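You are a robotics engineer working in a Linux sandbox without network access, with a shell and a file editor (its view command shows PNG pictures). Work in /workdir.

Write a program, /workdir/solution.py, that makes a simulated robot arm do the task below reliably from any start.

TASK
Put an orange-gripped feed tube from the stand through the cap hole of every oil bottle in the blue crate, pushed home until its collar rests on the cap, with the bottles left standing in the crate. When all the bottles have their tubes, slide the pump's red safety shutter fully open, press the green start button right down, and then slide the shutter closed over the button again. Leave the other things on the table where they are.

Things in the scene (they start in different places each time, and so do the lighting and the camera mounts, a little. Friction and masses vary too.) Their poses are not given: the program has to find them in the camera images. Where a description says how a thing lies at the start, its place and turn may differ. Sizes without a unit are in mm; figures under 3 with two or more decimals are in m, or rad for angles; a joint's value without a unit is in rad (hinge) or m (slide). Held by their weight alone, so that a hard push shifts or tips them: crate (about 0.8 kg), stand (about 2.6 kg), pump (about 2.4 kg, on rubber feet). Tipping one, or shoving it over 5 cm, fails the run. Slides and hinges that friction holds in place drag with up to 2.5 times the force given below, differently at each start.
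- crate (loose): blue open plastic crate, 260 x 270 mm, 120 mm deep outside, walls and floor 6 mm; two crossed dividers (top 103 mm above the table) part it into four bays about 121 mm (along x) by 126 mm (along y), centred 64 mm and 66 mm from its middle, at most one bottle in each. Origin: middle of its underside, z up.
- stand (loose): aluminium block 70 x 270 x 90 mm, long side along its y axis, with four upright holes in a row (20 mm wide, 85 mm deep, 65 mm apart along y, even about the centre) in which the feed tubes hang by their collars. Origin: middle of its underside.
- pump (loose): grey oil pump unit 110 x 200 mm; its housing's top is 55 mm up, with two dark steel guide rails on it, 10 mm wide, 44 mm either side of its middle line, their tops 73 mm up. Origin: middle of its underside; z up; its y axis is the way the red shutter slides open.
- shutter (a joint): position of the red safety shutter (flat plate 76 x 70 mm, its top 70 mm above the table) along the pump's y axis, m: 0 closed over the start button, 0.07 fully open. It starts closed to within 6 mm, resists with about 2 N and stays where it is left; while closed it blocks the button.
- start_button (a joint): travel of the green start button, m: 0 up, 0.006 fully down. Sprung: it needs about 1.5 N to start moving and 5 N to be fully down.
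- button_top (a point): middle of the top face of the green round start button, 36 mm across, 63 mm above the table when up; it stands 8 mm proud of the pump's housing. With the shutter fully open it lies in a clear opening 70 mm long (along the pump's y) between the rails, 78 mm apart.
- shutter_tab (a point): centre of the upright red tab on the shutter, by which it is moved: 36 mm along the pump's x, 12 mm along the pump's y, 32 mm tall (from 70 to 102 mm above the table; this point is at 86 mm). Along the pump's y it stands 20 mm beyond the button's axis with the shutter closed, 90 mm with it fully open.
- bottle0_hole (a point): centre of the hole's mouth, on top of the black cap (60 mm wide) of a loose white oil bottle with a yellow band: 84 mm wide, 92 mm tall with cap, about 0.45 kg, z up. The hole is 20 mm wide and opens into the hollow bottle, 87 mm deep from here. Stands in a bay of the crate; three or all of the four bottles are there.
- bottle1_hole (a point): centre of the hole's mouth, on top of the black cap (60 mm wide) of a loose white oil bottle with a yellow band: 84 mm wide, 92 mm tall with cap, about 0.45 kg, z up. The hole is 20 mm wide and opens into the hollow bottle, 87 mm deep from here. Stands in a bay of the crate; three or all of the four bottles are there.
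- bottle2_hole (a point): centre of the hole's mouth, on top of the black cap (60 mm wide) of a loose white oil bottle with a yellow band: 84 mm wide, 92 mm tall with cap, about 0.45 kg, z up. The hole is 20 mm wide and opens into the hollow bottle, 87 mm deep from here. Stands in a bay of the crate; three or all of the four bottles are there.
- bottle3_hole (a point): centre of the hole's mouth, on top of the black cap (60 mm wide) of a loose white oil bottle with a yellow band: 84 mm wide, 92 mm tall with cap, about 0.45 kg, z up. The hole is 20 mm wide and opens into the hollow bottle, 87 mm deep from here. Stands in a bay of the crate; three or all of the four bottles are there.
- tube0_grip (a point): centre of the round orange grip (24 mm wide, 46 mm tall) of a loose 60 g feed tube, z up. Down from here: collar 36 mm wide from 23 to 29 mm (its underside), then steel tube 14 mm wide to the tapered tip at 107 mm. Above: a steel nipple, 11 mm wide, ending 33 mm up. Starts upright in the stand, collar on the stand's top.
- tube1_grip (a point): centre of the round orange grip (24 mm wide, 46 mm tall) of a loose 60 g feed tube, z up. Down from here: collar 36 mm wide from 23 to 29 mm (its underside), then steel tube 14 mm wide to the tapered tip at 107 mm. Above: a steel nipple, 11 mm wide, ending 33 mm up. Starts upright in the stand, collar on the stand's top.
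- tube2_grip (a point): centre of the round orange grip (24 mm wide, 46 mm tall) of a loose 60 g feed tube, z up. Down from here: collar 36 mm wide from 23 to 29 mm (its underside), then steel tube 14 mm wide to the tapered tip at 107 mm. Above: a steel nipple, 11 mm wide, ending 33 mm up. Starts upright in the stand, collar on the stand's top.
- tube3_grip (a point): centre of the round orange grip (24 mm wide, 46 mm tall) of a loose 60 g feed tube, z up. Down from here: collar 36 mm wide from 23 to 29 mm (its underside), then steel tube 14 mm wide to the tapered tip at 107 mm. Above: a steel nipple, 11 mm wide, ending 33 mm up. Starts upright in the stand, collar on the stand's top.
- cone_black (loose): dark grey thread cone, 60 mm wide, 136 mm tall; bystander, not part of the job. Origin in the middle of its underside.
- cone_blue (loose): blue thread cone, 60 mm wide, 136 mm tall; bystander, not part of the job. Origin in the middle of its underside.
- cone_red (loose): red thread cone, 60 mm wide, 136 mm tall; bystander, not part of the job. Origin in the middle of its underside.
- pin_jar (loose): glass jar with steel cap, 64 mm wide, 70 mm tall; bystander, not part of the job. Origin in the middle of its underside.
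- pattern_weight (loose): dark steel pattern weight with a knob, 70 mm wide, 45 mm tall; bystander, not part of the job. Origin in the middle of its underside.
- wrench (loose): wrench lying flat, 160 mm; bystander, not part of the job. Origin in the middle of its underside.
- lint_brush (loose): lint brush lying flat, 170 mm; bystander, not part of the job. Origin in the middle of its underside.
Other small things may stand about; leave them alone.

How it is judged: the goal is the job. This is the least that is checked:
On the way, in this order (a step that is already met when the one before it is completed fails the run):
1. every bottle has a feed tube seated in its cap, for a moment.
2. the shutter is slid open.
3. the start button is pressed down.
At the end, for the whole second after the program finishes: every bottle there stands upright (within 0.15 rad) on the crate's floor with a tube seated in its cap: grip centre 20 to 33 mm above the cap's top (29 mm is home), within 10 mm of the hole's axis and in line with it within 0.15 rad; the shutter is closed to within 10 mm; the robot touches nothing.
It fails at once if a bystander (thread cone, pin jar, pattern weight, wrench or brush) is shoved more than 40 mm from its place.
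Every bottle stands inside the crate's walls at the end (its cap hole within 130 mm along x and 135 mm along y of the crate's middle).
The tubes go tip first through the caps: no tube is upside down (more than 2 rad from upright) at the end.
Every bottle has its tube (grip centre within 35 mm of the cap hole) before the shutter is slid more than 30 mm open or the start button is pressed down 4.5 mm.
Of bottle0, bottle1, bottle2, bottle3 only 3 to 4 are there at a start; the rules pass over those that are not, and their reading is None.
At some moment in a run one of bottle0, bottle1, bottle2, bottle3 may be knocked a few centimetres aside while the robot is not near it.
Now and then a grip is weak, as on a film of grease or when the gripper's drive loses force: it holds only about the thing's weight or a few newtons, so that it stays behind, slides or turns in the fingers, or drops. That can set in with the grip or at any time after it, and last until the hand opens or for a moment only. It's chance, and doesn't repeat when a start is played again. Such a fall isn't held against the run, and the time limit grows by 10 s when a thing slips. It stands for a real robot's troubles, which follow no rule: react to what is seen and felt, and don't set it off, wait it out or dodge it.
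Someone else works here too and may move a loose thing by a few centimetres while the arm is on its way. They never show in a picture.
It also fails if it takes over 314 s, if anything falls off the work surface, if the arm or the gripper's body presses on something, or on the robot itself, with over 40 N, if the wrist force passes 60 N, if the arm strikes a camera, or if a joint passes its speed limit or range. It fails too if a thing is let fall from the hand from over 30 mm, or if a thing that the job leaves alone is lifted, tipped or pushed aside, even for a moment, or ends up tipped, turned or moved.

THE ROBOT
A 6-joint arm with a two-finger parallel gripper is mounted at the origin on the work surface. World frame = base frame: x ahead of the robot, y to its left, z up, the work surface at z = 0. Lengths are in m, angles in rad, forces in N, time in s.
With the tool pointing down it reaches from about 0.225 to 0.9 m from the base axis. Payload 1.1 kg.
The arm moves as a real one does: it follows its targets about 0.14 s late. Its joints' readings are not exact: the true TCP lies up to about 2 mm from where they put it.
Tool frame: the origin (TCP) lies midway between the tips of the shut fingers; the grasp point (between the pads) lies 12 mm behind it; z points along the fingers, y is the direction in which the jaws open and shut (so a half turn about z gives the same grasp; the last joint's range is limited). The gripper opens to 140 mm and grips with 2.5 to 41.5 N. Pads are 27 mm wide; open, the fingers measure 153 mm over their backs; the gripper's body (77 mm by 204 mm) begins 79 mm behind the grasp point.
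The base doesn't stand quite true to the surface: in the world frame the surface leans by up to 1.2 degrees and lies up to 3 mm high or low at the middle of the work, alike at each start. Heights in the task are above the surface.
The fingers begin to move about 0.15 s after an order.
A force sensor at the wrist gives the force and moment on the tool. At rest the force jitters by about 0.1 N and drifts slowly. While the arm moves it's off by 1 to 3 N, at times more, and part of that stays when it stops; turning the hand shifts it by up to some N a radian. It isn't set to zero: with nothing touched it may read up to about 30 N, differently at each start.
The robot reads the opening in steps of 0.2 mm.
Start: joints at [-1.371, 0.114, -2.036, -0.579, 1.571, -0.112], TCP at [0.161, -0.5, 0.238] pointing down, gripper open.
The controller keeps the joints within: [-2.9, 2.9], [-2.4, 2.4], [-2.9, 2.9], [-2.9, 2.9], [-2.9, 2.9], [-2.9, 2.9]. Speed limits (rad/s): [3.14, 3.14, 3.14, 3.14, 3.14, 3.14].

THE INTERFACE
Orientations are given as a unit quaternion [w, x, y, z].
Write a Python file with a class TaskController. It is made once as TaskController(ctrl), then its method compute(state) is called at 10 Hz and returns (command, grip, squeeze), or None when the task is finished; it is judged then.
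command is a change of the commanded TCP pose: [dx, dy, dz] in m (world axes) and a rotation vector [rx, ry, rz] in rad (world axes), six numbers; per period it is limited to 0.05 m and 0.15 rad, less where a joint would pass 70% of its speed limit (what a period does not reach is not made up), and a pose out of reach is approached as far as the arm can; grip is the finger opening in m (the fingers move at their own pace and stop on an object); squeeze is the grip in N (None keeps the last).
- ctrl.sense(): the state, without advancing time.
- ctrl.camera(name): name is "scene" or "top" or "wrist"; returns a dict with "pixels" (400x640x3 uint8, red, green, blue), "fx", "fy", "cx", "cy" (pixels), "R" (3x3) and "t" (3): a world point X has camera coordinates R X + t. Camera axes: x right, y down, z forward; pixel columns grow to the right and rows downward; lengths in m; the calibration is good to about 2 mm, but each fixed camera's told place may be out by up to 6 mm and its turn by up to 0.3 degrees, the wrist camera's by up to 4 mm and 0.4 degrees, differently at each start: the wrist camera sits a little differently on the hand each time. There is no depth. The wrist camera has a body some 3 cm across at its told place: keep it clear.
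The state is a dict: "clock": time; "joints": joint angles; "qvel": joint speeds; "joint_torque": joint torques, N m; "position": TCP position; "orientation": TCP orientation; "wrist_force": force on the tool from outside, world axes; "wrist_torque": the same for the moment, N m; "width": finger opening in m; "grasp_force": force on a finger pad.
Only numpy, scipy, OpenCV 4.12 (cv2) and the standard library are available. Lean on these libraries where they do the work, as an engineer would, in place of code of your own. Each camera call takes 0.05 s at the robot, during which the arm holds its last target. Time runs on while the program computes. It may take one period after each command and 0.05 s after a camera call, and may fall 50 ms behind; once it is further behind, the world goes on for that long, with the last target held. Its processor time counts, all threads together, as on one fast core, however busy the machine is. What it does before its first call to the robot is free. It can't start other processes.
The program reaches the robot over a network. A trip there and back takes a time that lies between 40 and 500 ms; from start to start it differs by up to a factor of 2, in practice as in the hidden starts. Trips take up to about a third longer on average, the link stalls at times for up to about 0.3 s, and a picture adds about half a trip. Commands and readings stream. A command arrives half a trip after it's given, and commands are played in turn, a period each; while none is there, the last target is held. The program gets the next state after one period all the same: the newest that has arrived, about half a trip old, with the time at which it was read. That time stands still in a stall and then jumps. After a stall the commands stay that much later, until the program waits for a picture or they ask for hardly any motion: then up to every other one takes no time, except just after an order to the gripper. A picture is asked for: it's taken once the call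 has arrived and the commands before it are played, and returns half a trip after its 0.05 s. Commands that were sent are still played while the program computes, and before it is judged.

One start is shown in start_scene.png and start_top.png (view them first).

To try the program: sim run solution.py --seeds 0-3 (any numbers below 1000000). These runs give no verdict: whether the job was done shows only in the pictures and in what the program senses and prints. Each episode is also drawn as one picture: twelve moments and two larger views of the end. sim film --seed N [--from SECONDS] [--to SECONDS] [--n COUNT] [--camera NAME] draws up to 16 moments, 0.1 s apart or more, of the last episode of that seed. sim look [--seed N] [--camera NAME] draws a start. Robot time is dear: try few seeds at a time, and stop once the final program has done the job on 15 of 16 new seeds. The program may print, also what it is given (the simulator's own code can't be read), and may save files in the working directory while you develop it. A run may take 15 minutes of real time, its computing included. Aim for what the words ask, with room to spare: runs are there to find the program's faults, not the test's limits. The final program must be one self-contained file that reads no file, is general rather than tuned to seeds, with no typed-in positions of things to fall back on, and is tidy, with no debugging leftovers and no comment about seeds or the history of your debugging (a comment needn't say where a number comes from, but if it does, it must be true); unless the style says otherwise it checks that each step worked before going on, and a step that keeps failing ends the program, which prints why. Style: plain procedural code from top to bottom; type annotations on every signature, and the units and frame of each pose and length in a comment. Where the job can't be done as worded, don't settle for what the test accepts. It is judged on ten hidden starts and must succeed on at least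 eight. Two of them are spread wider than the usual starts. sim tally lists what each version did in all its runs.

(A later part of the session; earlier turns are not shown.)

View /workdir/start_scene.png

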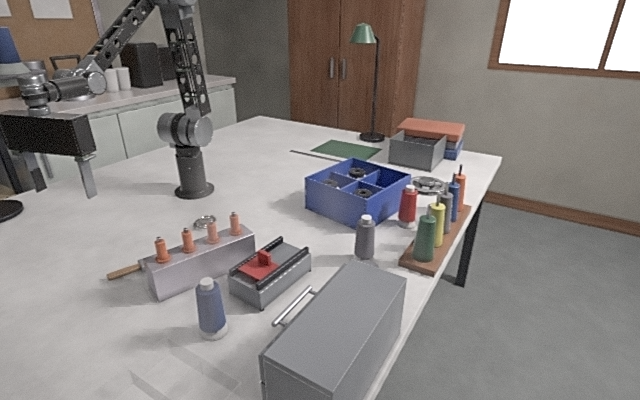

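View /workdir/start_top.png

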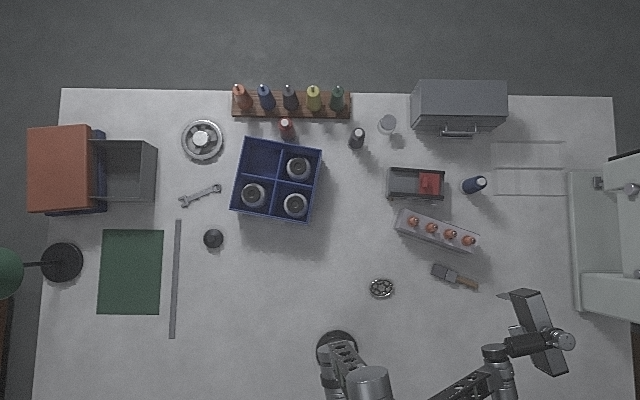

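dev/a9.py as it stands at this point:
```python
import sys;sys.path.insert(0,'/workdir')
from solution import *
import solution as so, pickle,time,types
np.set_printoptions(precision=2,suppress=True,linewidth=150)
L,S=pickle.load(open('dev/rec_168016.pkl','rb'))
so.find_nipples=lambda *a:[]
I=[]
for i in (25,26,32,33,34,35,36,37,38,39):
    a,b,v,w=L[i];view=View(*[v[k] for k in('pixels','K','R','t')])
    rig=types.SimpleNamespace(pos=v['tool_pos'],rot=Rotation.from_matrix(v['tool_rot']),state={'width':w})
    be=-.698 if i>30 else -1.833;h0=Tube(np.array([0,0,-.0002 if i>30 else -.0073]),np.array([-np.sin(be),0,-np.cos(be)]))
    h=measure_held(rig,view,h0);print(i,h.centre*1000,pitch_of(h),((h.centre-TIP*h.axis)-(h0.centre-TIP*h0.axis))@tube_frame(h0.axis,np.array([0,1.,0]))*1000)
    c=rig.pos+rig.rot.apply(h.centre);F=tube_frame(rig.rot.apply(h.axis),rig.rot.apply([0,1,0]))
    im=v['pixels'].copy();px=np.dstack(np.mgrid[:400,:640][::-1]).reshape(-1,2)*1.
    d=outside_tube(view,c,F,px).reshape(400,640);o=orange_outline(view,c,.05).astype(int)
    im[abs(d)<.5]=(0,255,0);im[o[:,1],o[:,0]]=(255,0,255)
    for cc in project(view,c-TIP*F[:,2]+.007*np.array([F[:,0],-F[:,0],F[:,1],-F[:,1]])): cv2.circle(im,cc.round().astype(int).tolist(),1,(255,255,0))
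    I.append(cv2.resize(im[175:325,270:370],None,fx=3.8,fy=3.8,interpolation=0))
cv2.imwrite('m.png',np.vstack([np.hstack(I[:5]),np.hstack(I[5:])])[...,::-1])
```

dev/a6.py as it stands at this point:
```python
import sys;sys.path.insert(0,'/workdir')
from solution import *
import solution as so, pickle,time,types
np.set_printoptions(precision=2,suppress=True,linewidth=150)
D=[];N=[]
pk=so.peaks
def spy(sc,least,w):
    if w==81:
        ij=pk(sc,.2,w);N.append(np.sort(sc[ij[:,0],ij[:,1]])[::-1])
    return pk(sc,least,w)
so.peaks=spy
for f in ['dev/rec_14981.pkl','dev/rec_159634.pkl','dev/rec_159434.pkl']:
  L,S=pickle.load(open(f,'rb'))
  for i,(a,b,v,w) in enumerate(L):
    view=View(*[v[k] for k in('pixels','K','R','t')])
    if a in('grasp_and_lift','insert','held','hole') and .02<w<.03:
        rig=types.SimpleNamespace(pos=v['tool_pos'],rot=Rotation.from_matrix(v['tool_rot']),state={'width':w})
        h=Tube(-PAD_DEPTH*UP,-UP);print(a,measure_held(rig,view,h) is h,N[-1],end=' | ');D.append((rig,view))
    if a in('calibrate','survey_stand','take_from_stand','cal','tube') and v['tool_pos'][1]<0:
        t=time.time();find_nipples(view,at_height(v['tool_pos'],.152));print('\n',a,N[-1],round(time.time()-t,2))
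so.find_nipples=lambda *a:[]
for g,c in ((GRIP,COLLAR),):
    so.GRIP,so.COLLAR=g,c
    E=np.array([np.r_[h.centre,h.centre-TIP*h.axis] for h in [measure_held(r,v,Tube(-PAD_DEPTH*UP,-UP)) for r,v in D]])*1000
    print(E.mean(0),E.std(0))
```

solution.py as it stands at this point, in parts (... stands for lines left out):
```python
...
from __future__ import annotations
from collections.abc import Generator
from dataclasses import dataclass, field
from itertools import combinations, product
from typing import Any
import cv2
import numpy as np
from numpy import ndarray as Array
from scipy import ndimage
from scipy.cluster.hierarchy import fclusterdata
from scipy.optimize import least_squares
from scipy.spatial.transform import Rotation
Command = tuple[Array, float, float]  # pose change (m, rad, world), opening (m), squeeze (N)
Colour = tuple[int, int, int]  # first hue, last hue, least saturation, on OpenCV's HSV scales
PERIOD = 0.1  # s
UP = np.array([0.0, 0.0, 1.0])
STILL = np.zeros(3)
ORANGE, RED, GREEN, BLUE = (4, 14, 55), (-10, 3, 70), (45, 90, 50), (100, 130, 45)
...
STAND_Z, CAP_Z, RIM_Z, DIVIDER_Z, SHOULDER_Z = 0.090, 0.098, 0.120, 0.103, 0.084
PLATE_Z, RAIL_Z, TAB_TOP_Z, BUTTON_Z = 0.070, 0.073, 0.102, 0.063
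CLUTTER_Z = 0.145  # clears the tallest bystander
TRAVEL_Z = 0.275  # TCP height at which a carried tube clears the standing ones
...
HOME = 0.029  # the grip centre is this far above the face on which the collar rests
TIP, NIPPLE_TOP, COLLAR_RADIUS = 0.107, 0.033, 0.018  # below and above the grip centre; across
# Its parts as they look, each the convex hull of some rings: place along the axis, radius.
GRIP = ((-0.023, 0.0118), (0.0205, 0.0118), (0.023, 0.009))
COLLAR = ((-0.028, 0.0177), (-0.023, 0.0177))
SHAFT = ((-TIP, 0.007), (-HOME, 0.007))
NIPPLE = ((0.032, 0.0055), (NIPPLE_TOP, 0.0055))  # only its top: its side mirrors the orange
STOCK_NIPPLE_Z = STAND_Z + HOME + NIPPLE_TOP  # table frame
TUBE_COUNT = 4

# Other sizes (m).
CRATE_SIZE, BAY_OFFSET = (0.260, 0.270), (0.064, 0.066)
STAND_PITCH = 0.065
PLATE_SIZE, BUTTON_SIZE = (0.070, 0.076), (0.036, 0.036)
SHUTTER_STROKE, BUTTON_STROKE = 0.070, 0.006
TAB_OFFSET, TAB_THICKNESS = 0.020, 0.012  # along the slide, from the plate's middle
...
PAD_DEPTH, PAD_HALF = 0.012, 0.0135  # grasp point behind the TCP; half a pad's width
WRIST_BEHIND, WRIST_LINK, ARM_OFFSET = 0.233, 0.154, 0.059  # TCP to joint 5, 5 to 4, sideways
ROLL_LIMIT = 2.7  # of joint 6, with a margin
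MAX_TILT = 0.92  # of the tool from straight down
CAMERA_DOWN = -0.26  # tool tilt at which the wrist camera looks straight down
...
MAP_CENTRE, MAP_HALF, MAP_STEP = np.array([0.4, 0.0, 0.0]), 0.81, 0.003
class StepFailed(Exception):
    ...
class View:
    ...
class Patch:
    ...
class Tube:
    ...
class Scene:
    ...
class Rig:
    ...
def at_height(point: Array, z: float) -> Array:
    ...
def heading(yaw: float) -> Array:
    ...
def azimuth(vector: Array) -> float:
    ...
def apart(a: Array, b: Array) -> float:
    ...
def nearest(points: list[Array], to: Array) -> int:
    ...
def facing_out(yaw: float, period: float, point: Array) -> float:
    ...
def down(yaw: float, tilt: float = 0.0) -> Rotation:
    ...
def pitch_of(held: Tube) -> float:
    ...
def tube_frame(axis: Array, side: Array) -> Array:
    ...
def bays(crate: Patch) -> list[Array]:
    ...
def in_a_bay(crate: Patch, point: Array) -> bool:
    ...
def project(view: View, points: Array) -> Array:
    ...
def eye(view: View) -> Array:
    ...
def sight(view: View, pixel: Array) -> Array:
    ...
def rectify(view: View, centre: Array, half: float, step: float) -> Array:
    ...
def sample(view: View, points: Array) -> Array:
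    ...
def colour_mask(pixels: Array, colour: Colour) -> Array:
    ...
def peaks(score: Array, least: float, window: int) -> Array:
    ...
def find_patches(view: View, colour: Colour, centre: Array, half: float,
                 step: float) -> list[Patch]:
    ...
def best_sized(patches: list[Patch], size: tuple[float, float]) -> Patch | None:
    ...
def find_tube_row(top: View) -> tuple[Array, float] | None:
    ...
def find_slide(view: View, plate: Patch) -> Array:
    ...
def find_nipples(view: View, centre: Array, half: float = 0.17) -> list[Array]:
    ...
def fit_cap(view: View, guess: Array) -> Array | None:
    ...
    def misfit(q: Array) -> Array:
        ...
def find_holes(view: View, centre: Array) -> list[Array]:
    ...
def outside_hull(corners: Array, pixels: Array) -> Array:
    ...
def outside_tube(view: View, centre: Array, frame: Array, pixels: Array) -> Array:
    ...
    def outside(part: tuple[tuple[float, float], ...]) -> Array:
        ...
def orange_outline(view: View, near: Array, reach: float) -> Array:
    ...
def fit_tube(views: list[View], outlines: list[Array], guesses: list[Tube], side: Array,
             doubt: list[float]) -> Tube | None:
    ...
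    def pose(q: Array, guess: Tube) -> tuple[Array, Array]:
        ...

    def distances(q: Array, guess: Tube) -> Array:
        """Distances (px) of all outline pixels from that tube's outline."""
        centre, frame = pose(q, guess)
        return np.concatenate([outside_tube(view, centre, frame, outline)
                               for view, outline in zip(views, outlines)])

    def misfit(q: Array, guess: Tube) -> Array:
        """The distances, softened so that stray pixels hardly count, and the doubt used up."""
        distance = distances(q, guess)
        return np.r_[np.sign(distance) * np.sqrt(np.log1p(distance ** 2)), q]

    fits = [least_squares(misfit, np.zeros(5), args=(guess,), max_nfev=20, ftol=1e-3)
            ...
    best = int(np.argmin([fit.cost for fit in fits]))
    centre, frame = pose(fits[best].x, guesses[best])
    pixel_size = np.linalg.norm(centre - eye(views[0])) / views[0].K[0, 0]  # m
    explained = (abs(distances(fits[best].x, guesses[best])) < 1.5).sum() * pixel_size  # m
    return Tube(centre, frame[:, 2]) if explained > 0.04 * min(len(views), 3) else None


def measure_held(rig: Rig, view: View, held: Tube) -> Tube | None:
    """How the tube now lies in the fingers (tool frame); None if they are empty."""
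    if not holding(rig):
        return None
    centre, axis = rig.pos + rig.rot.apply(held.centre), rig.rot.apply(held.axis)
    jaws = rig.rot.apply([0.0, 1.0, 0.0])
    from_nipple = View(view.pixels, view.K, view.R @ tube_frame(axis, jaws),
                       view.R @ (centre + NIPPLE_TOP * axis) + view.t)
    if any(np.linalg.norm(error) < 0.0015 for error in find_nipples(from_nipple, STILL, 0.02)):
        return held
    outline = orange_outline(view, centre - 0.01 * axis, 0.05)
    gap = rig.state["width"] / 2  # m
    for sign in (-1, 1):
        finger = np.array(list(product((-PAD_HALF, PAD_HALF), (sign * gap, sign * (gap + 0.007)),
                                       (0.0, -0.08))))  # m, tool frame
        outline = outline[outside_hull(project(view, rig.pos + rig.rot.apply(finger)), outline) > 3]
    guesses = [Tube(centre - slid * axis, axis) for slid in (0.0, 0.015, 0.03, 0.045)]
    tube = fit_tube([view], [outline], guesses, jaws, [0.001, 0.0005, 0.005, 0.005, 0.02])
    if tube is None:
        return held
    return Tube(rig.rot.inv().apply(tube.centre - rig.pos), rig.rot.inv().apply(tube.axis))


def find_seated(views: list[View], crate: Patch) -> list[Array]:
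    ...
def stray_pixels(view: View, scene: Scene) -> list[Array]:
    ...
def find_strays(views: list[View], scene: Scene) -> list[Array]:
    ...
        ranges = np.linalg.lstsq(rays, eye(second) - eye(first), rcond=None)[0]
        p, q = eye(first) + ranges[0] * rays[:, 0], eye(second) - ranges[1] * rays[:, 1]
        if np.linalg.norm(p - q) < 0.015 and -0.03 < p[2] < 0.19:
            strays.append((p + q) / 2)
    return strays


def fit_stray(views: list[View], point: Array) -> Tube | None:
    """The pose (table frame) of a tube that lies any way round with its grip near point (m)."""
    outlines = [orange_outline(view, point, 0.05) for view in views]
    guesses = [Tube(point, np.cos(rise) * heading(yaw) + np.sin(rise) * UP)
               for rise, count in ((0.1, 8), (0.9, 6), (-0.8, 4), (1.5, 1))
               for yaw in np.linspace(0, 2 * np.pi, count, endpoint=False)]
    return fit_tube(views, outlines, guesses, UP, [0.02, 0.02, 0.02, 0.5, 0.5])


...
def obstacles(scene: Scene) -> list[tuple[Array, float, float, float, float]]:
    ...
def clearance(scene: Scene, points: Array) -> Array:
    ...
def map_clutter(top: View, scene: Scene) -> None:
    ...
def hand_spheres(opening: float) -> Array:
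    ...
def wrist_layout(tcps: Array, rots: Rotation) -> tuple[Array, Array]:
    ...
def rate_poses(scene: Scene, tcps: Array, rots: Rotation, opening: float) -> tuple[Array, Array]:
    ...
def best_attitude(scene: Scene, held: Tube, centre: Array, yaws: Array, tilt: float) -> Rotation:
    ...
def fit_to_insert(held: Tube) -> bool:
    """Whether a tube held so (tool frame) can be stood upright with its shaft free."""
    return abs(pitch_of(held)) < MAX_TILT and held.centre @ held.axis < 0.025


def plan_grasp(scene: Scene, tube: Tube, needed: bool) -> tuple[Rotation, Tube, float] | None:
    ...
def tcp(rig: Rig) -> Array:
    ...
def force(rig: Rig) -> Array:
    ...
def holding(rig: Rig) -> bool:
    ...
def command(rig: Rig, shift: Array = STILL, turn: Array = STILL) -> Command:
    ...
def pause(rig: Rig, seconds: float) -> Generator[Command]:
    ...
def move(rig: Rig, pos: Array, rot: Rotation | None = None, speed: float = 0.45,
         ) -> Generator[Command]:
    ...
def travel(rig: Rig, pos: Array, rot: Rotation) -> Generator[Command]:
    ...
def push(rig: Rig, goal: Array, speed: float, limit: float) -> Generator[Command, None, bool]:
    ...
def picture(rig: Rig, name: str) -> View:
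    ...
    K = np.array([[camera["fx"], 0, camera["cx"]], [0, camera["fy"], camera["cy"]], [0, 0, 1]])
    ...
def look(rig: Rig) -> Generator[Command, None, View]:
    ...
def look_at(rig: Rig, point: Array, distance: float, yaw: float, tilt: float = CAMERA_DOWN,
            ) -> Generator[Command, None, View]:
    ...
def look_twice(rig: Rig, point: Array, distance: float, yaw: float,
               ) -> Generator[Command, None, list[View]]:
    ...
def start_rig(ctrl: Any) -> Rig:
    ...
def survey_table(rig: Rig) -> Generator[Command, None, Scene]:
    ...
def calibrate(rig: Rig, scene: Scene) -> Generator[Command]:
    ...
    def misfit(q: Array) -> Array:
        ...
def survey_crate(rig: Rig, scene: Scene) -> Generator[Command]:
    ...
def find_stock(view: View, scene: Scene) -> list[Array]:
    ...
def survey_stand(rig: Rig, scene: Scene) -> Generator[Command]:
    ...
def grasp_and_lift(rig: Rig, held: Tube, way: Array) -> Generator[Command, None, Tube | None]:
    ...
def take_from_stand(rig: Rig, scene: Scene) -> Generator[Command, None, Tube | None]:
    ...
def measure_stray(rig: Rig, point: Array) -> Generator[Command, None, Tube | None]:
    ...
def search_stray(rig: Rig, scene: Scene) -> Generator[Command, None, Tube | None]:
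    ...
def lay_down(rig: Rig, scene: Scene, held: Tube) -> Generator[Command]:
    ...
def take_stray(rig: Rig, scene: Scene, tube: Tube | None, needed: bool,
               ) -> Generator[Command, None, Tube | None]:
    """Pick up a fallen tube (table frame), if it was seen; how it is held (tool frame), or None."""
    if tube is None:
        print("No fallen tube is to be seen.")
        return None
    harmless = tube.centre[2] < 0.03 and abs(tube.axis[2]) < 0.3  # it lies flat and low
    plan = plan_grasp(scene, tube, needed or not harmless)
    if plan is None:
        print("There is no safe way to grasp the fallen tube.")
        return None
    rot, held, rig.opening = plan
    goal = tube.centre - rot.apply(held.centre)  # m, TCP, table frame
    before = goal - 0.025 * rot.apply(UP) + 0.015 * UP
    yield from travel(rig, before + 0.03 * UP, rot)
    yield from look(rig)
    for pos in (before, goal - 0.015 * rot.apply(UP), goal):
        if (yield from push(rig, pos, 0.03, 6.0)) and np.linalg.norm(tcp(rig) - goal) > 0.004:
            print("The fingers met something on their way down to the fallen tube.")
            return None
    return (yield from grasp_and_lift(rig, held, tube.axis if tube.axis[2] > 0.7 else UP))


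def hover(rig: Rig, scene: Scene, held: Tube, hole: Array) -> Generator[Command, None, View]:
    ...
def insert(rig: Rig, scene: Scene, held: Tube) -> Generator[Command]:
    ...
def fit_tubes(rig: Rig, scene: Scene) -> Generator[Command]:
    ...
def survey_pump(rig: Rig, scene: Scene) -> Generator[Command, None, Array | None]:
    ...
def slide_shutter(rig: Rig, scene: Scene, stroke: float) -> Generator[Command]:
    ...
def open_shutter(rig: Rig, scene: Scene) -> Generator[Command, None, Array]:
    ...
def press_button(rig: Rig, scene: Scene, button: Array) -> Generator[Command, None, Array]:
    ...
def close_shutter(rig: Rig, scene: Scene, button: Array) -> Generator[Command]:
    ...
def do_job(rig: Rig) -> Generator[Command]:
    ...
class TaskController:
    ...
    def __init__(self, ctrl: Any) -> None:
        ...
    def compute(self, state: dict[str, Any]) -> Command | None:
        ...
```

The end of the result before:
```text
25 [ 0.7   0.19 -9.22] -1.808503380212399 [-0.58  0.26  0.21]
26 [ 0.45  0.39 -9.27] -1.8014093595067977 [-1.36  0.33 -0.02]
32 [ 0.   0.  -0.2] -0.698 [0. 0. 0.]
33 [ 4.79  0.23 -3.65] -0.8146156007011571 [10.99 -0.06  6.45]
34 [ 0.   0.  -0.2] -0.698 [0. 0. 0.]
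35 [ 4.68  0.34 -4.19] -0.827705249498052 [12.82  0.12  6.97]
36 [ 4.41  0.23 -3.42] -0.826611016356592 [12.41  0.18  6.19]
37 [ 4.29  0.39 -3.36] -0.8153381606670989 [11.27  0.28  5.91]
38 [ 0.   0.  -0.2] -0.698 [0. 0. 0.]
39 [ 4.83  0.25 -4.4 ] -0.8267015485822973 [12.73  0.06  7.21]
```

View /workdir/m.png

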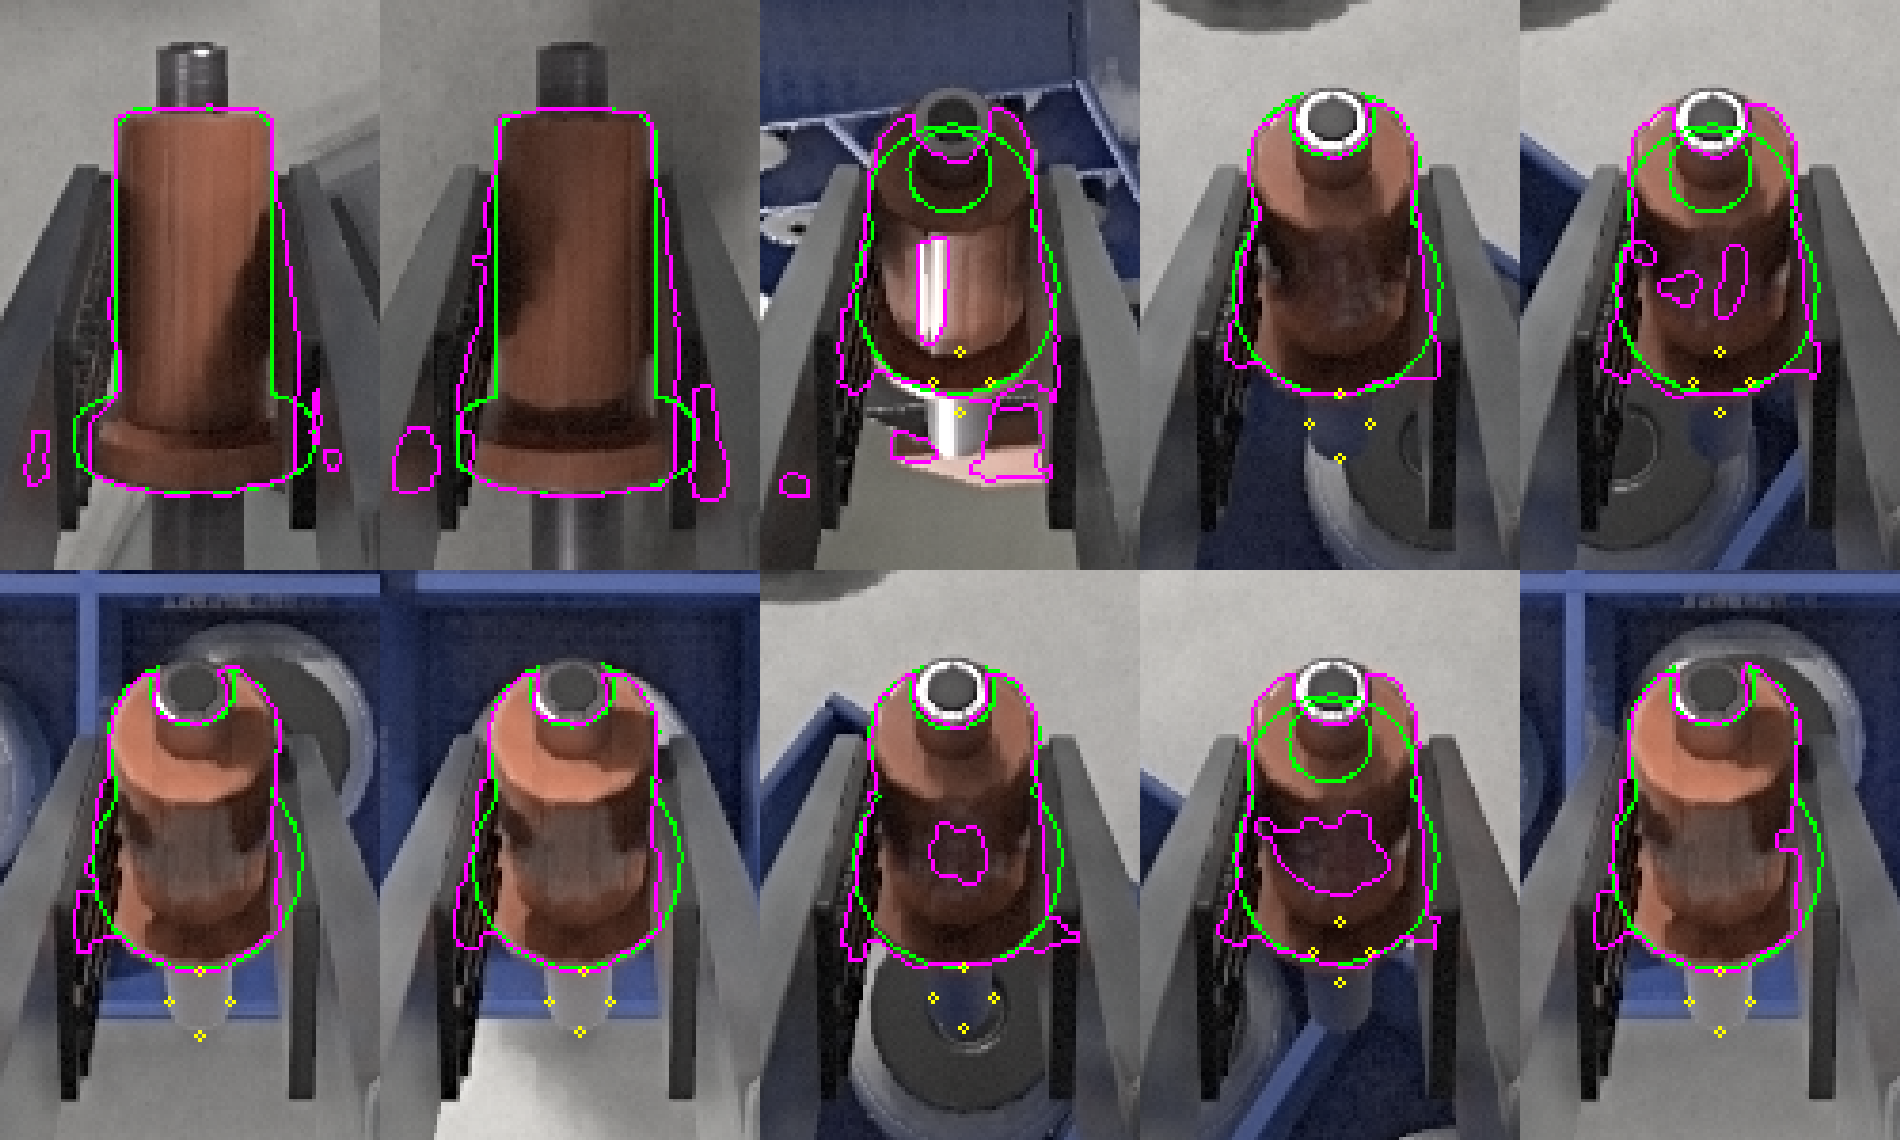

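```bash
cd /workdir; python3 - <<'E'
s=open('solution.py').read()
def rep(a,b):
    global s
    assert s.count(a)==1,(s.count(a),a)
    s=s.replace(a,b)
def block(a,b,new):
    global s
    i=s.index(a);j=s.index(b,i);s=s[:i]+new+s[j:]
block("    def misfit(q: Array, guess: Tube)","def measure_held",'''    def misfit(q: Array, guess: Tube, tolerance: float) -> Array:
        """The distances, hardly growing beyond a tolerance (px), and the doubt used up."""
        distance = distances(q, guess) / tolerance
        return np.r_[np.sign(distance) * np.sqrt(np.log1p(distance ** 2)), q]

    rough = [(least_squares(misfit, np.zeros(5), args=(guess, 3.0), max_nfev=10), guess)
             for guess in guesses]
    fine = [(least_squares(misfit, rough[k][0].x, args=(rough[k][1], 1.0), max_nfev=30), rough[k][1])
            for k in np.argsort([fit.cost for fit, _ in rough])[:5]]
    fit, guess = fine[np.argmin([fit.cost for fit, _ in fine])]
    centre, frame = pose(fit.x, guess)
    pixel_size = np.linalg.norm(centre - eye(views[0])) / views[0].K[0, 0]  # m
    explained = (abs(distances(fit.x, guess)) < 1.5).sum() * pixel_size  # m of outline
    return Tube(centre, frame[:, 2]) if explained > 0.025 * len(views) else None


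''')
block("    guesses = [Tube(centre - slid","    if tube is None:",'''    guesses = [Tube(centre - slid * axis, Rotation.from_rotvec(turned * jaws).apply(axis))
               for slid, turned in product((0.0, 0.015, 0.03, 0.045), (0.0, -0.25, 0.25))]
    tube = fit_tube([view], [outline], guesses, jaws, [0.002, 0.0005, 0.005, 0.005, 0.1])
''')
rep('''    if any(np.linalg.norm(error) < 0.0015 for error in find_nipples(from_nipple, STILL, 0.02)):
        return held
''','''    errors = np.linalg.norm(np.reshape(find_nipples(from_nipple, STILL, 0.02), (-1, 3)), axis=1)
    if abs(pitch_of(held)) < 0.1 and any(errors < 0.0015):  # taken upright, and has not moved
        return held
''')
open('solution.py','w').write(s)
E
python3 dev/a9.py; python3 dev/a6.py | tail -1 | cut -c 50-; cat > dev/a10.py <<'E'
import sys;sys.path.insert(0,'/workdir')
from solution import *
import solution as so, pickle,time,types,glob
np.set_printoptions(precision=4,suppress=True,linewidth=150)
L,S=pickle.load(open(sys.argv[1],'rb'))
V=lambda i:View(*[L[i][2][k] for k in('pixels','K','R','t')])
I=[]
for i0,p in eval(sys.argv[2]):
    p=np.array(p);vs=[V(i) for i in range(i0,i0+4)]
    t0=time.time();t=fit_stray(vs,p);print(t,time.time()-t0);J=[]
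    for v in vs:
        im=v.pixels.copy();px=np.dstack(np.mgrid[:400,:640][::-1]).reshape(-1,2)*1.
        o=orange_outline(v,p,.045).astype(int)
        if t:
            d=outside_tube(v,t.centre,tube_frame(t.axis,UP),px).reshape(400,640);im[abs(d)<.5]=(0,255,0)
            cv2.circle(im,project(v,t.centre-TIP*t.axis).round().astype(int).tolist(),1,(255,255,0))
        im[o[:,1],o[:,0]]=(255,0,255)
        c=project(v,p);J.append(cv2.resize(cv2.getRectSubPix(im,(200,150),c.round().tolist()),None,fx=2.4,fy=2.4,interpolation=0))
    I.append(np.hstack(J))
cv2.imwrite('m.png',np.vstack(I)[...,::-1])
E
python3 dev/a10.py dev/rec_168016.pkl "[(20,[.4815,-.0293,.0223]),(27,[.28,-.108,.018])]"
```

View /workdir/m.png

```text
25 [ 0.73  0.19 -9.29] -1.8006670056936704 [-1.34  0.26  0.24]
26 [ 0.3   0.38 -8.91] -1.7789215430287535 [-4.15  0.34  0.03]
32 [ 1.44  0.46 -7.44] -0.9714773264485795 [32.45  0.69 10.45]
33 [ 3.43  0.25 -0.47] -0.8372642999553332 [12.4   0.02  3.45]
34 [  9.07  -0.43 -28.53] -0.4845535319393216 [-11.41  -0.49  29.96]
35 [ 3.65  0.29 -1.79] -0.8471314216499772 [14.13  0.24  4.75]
36 [ 3.33  0.17 -0.98] -0.8463147300620276 [13.77  0.25  3.91]
37 [2.99 0.33 0.07] -0.8488518579096758 [13.62  0.17  2.93]
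38 [3.04 0.23 0.75] -0.8417628088132069 [12.38  0.17  2.33]
39 [ 3.83  0.22 -2.14] -0.8452056833885997 [14.    0.15  5.1 ]
 insert True [0.86] | [  0.49  -0.13 -13.02   1.12  -0.16  93.97] [1.25 0.19 3.04 1.04 0.39 3.03]
Tube(centre=array([ 0.4841, -0.0255,  0.0161]), axis=array([ 0.1573,  0.9799, -0.1229])) 2.234220504760742
Tube(centre=array([ 0.2793, -0.1109,  0.0164]), axis=array([-0.3894, -0.9207,  0.0251])) 1.8279340267181396
```

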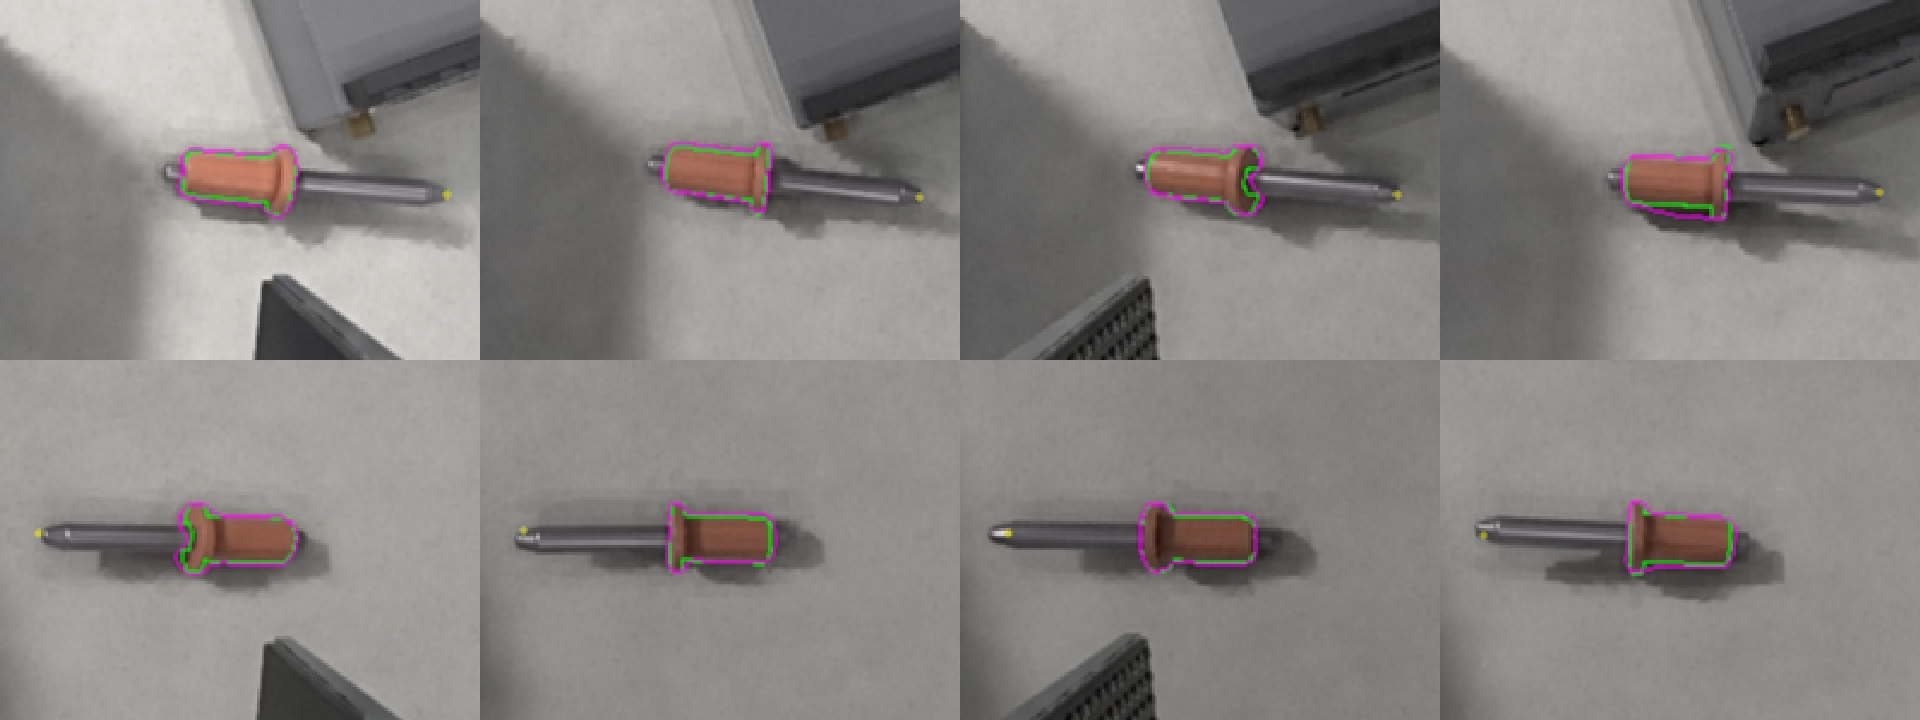

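```bash
cd /workdir; python3 - <<'E'
s=open('solution.py').read()
def rep(a,b):
    global s
    assert s.count(a)==1,(s.count(a),a)
    s=s.replace(a,b)
rep('''        """The distances, hardly growing beyond a tolerance (px), and the doubt used up."""
        distance = distances(q, guess) / tolerance
''','''        """The distances, hardly growing beyond a tolerance (px), and the doubt used up.

        Pixels inside the outline count least: glints and things in front also make those.
        """
        distance = (distances(q, guess) / tolerance).clip(-1.5, 8.0)
''')
rep('''    return fit_tube(views, outlines, guesses, UP, [0.02, 0.02, 0.02, 0.5, 0.5])
''','''    tube = fit_tube(views, outlines, guesses, UP, [0.02, 0.02, 0.02, 0.5, 0.5])
    if tube and lies_flat(tube) and tube.centre[2] < COLLAR_RADIUS + 0.001:
        tube.axis = np.cos(REST_DIP) * heading(azimuth(tube.axis)) - np.sin(REST_DIP) * UP
    return tube
''')
rep('''def fit_stray(''','''def lies_flat(tube: Tube) -> bool:
    """Whether a tube (table frame) lies on its side, low down."""
    return tube.centre[2] < 0.03 and abs(tube.axis[2]) < 0.3


def fit_stray(''')
rep('''    harmless = tube.centre[2] < 0.03 and abs(tube.axis[2]) < 0.3  # it lies flat and low
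    plan = plan_grasp(scene, tube, needed or not harmless)''','''    plan = plan_grasp(scene, tube, needed or not lies_flat(tube))  # it may be in the job's way''')
rep("STOCK_NIPPLE_Z = STAND_Z","REST_DIP = 0.13  # rad, slope of a tube that lies on its collar and the end of its grip\nSTOCK_NIPPLE_Z = STAND_Z")
open('solution.py','w').write(s)
E
python3 dev/a9.py; python3 dev/a6.py | tail -1 | cut -c 50-;python3 dev/a10.py dev/rec_168016.pkl "[(20,[.4815,-.0293,.0223]),(27,[.28,-.108,.018])]"
```

```text
25 [ 0.73  0.19 -9.29] -1.8006670056936704 [-1.34  0.26  0.24]
26 [ 0.3   0.38 -8.91] -1.7789215430287535 [-4.15  0.34  0.03]
32 [ 0.   0.  -0.2] -0.698 [0. 0. 0.]
33 [ 3.42  0.27 -0.52] -0.8379962946198838 [12.51  0.1   3.49]
34 [ 3.55  0.18 -0.9 ] -0.8384456443369092 [12.71 -0.3   3.87]
35 [ 3.67  0.33 -1.91] -0.8475018870496669 [14.22  0.38  4.86]
36 [ 3.33  0.17 -0.98] -0.8463147263052695 [13.77  0.25  3.91]
37 [ 3.17  0.34 -0.31] -0.8476541522686005 [13.59  0.19  3.31]
38 [ 3.59  0.21 -0.53] -0.8360609705826131 [12.18  0.01  3.58]
39 [ 3.92  0.3  -2.45] -0.8456508587733192 [14.19  0.46  5.41]
 insert True [0.86] | [  0.38  -0.13 -12.8    1.21  -0.18  94.19] [1.15 0.19 2.85 1.08 0.37 2.84]
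Tube(centre=array([ 0.4841, -0.0255,  0.0161]), axis=array([ 0.1572,  0.979 , -0.1296])) 2.333284378051758
Tube(centre=array([ 0.2793, -0.111 ,  0.0164]), axis=array([-0.3869, -0.913 , -0.1296])) 2.013993740081787
```

```bash
cd /workdir; sed -i 's/return abs(pitch_of(held)) < MAX_TILT and/return abs(pitch_of(held)) < MAX_TILT + 0.1 and/' solution.py; (cat solution.py dev/rec.py dev/inj.py; echo "NDROP=3;FRAC=(.0,.8)") > dev/d.py; sim run dev/d.py --seeds 12-13
```

```text
seed 12: stopped at 312.12 s: the program stopped with an error, or used up its computing time (312.12 s, 17.98 s of it while the program computed)
  peaks (forces smoothed over 0.04 s; joint_speed as a share of its limit): {'wrist_N': 14.54, 'joint_speed': 0.58}; upsets: ['bottle1 knocked at 14.1 s']
  printed:
    Traceback (most recent call last):
      File "/workdir/dev/d.py", line 1209, in compute
        _pk.dump((_REC,_S),open(fn,'wb'));return None
        ~~~~~~~~^^^^^^^^^^^^^^^^^^^^^^^^^
    OSError: [Errno 27] File too large
      cal [-1.2289 -1.6851  0.1596  0.592   0.681  -0.8206] [-4.1875 -7.8379  0.    ] [-0.     -0.     -5.9432] 17.2
      crate 21.4 holes 4 seated z []
    0 of 4 bottles have their tube.
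      INJECT drop 32.0417 [ 0.4893 -0.0204  0.2733]
    The tube was lost on the way to the bottle.
      crate 37.1 holes 4 seated z []
    0 of 4 bottles have their tube.
      stray 50.0 [0.4914 0.0983 0.1129] Tube(centre=array([0.4913, 0.1053, 0.1095]), axis=array([-0.0687,  0.5138,  0.8551])) 2.89
      plan (array([ 0.1758, -0.0241, -0.9841]), array([0., 0., 0.]), -0.52, 0.042) 0.61
      held 61.2 w 0.02365 (array([ 0.7858,  0.3725, -0.0661]), -0.525, 'was', array([0., 0., 0.]), -0.524)
      crate 65.7 holes 4 seated z []
      held 67.4 w 0.023435 (array([1.6968, 0.4586, 3.4181]), -0.385, 'was', array([ 0.7858,  0.3725, -0.0661]), -0.525)
      push 72.9 True err [ 1.4288  0.089  12.6374] (0.008, 3.0)
      held 73.7 w 0.023435 (array([ 3.2463,  0.3721, -0.4389]), -0.388, 'was', array([1.6968, 0.4586, 3.4181]), -0.385)
      crate 78.8 holes 3 seated z []
    0 of 4 bottles have their tube.
      stray 91.8 [0.4838 0.2056 0.1273] Tube(centre=array([0.4837, 0.2113, 0.1308]), axis=array([ 0.0063, -0.0026,  1.    ])) 3.31
      plan (array([-0.0063,  0.0026, -1.    ]), array([ 0.   ,  0.   , -0.012]), -0.0, 0.042) 0.62
      push 108.6 True err [ 1.2045  0.3749 12.4427] (0.008, 3.0)
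      held 109.4 w 0.02365 (array([  1.6397,   0.4261, -12.0027]), 0.019, 'was', array([  0.,   0., -12.]), -0.0)
      crate 114.4 holes 3 seated z []
    0 of 4 bottles have their tube.
      stray 127.6 [0.4844 0.2055 0.126 ] Tube(centre=array([0.4845, 0.2103, 0.1306]), axis=array([ 0.0045, -0.0011,  1.    ])) 2.27
      plan (array([-0.0045,  0.0011, -1.    ]), array([-0.   , -0.   , -0.012]), -0.0, 0.042) 0.43
      held 137.5 w 0.02365 (array([  1.7242,   0.3989, -13.3306]), 0.003, 'was', array([ -0.,  -0., -12.]), -0.0)
      held 139.0 w 0.02365 (array([  2.0385,   0.5666, -14.0612]), 0.002, 'was', array([  1.7242,   0.3989, -13.3306]), 0.003)
      push 143.7 True err [1.8147 0.6367 2.3273] (0.04, 8.0)
      crate 149.2 holes 3 seated z []
    0 of 4 bottles have their tube.
      stray 162.4 [0.483  0.2043 0.1273] Tube(centre=array([0.4827, 0.2102, 0.1307]), axis=array([ 0.0067, -0.0041,  1.    ])) 2.63
      plan (array([-0.0067,  0.0041, -1.    ]), array([ 0.   ,  0.   , -0.012]), -0.0, 0.042) 0.48
      push 179.7 True err [ 1.6073  0.499  12.3416] (0.008, 3.0)
      crate 185.2 holes 3 seated z []
    0 of 4 bottles have their tube.
      stray 198.2 [0.4845 0.2051 0.1264] Tube(centre=array([0.4847, 0.2103, 0.1306]), axis=array([ 0.0043, -0.0031,  1.    ])) 2.76
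      plan (array([-0.0043,  0.0031, -1.    ]), array([-0.   , -0.   , -0.012]), -0.0, 0.042) 0.46
      push 215.5 True err [ 1.6118  0.6068 12.2307] (0.008, 3.0)
      held 216.3 w 0.02365 (array([  1.6095,   0.4036, -11.9744]), 0.019, 'was', array([ -0.,  -0., -12.]), -0.0)
      crate 221.2 holes 3 seated z []
    0 of 4 bottles have their tube.
      stray 234.4 [0.4846 0.206  0.1252] Tube(centre=array([0.4847, 0.2105, 0.1307]), axis=array([ 0.0038, -0.0013,  1.    ])) 3.08
      plan (array([-0.0038,  0.0013, -1.    ]), array([-0.   , -0.   , -0.012]), -0.0, 0.042) 0.66
      push 251.5 True err [ 1.5374  0.5106 12.3388] (0.008, 3.0)
      held 252.3 w 0.02365 (array([  1.819 ,   0.4457, -12.4687]), 0.014, 'was', array([ -0.,  -0., -12.]), -0.0)
      crate 257.1 holes 3 seated z []
    0 of 4 bottles have their tube.
      stray 270.2 [0.4844 0.2063 0.1246] Tube(centre=array([0.4846, 0.2103, 0.1308]), axis=array([ 0.005, -0.003,  1.   ])) 2.93
      plan (array([-0.005,  0.003, -1.   ]), array([ 0.   , -0.   , -0.012]), 0.0, 0.042) 0.69
      push 287.3 True err [ 1.7807  0.6034 12.4628] (0.008, 3.0)
      held 288.1 w 0.02365 (array([  1.6638,   0.4159, -12.1165]), 0.017, 'was', array([  0.,  -0., -12.]), 0.0)
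      crate 293.0 holes 3 seated z []
    0 of 4 bottles have their tube.
      stray 306.0 [0.4845 0.2059 0.125 ] Tube(centre=array([0.4847, 0.2102, 0.1306]), axis=array([ 0.0049, -0.0016,  1.    ])) 2.6
      plan (array([-0.0049,  0.0016, -1.    ]), array([-0.   , -0.   , -0.012]), 0.0, 0.042) 0.48
    /workdir/dev/rec_175601.pkl
seed 13: stopped at 192.71 s: the arm or the gripper's body pressed on something with over 40 N (arm upper on table_c0) (192.71 s, 6.95 s of it while the program computed)
  peaks (forces smoothed over 0.04 s; joint_speed as a share of its limit): {'wrist_N': 24.47, 'joint_speed': 0.7}; upsets: ['bottle0 knocked at 45.0 s']
  printed:
      cal [ 1.1536 -0.3802 -0.1184  3.4206  3.61   -0.9275] [-7.1407 -7.4855  0.    ] [-0.     -0.     -6.2583] 16.9
      crate 21.1 holes 4 seated z []
    0 of 4 bottles have their tube.
      INJECT drop 31.35 [ 0.5073 -0.1103  0.2737]
    The tube was lost on the way to the bottle.
      crate 36.9 holes 4 seated z []
    0 of 4 bottles have their tube.
      stray 49.2 [ 0.4913 -0.0221  0.0215] Tube(centre=array([ 0.4958, -0.02  ,  0.0188]), axis=array([ 0.8645,  0.4856, -0.1296])) 2.52
      plan (array([ 0.4095,  0.0576, -0.9105]), array([ 0.0606, -0.    ,  0.035 ]), -2.09, 0.028) 0.28
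      held 59.6 w 0.01247 (array([54.4043,  0.6961, 25.5774]), -2.268, 'was', array([60.6218, -0.    , 35.    ]), -2.094)
      push 65.5 True err [ 1.834   0.4861 24.5158] (0.02, 3.0)
      stray 75.3 [0.241 0.303 0.018] Tube(centre=array([0.2566, 0.2853, 0.0195]), axis=array([ 0.7946, -0.5993, -0.0974])) 1.77
      plan (array([-0.0778,  0.0587, -0.9952]), array([ 0.   , -0.   , -0.012]), 1.57, 0.042) 0.22
      held 86.7 w 0.02365 (array([-2.6667,  0.2252, -8.9334]), 1.517, 'was', array([  0.,  -0., -12.]), 1.571)
      push 94.6 True err [0.2928 0.6566 2.6236] (0.02, 3.0)
      crate 100.2 holes 4 seated z []
    0 of 4 bottles have their tube.
      stray 116.0 [0.2423 0.3013 0.0183] Tube(centre=array([0.2397, 0.303 , 0.0198]), axis=array([-0.7827,  0.6223,  0.0053])) 1.85
      plan (array([ 0.5969, -0.4746, -0.6469]), array([ 0.    ,  0.    , -0.0002]), -0.7, 0.042) 0.18
      held 127.6 w 0.02322 (array([ 2.326 , -0.0508,  1.2396]), -0.812, 'was', array([ 0.    ,  0.    , -0.2464]), -0.698)
      crate 133.5 holes 4 seated z []
      held 136.2 w 0.02322 (array([ 4.6348,  0.0502, -0.7176]), -0.796, 'was', array([ 2.326 , -0.0508,  1.2396]), -0.812)
      push 142.0 True err [ 2.0721  0.6684 13.4373] (0.008, 3.0)
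      held 142.8 w 0.02322 (array([ 4.6474, -0.0818, -1.7444]), -0.794, 'was', array([ 4.6348,  0.0502, -0.7176]), -0.796)
      crate 148.7 holes 3 seated z [0.1319 0.1317]
    2 of 4 bottles have their tube.
      INJECT drop 159.1167 [ 0.4954 -0.0682  0.2737]
    The tube was lost on the way to the bottle.
      crate 164.5 holes 3 seated z [0.1312]
    1 of 4 bottles have their tube.
      stray 177.1 [0.4716 0.0485 0.0156] Tube(centre=array([0.4699, 0.0512, 0.0183]), axis=array([-0.5973,  0.7915, -0.1296])) 2.5
      plan (array([ 0.1706,  0.5262, -0.833 ]), array([ 0.    , -0.    , -0.0025]), 2.01, 0.034) 0.28
      held 188.1 w 0.02322 (array([ 1.6061,  0.4744, -2.1338]), 1.922, 'was', array([ 0.    , -0.    , -2.5319]), 2.007)
seed 12 drawn, picture: /workdir/pics/film_9_12.png
seed 13 drawn, picture: /workdir/pics/film_9_13.png
2 run
```

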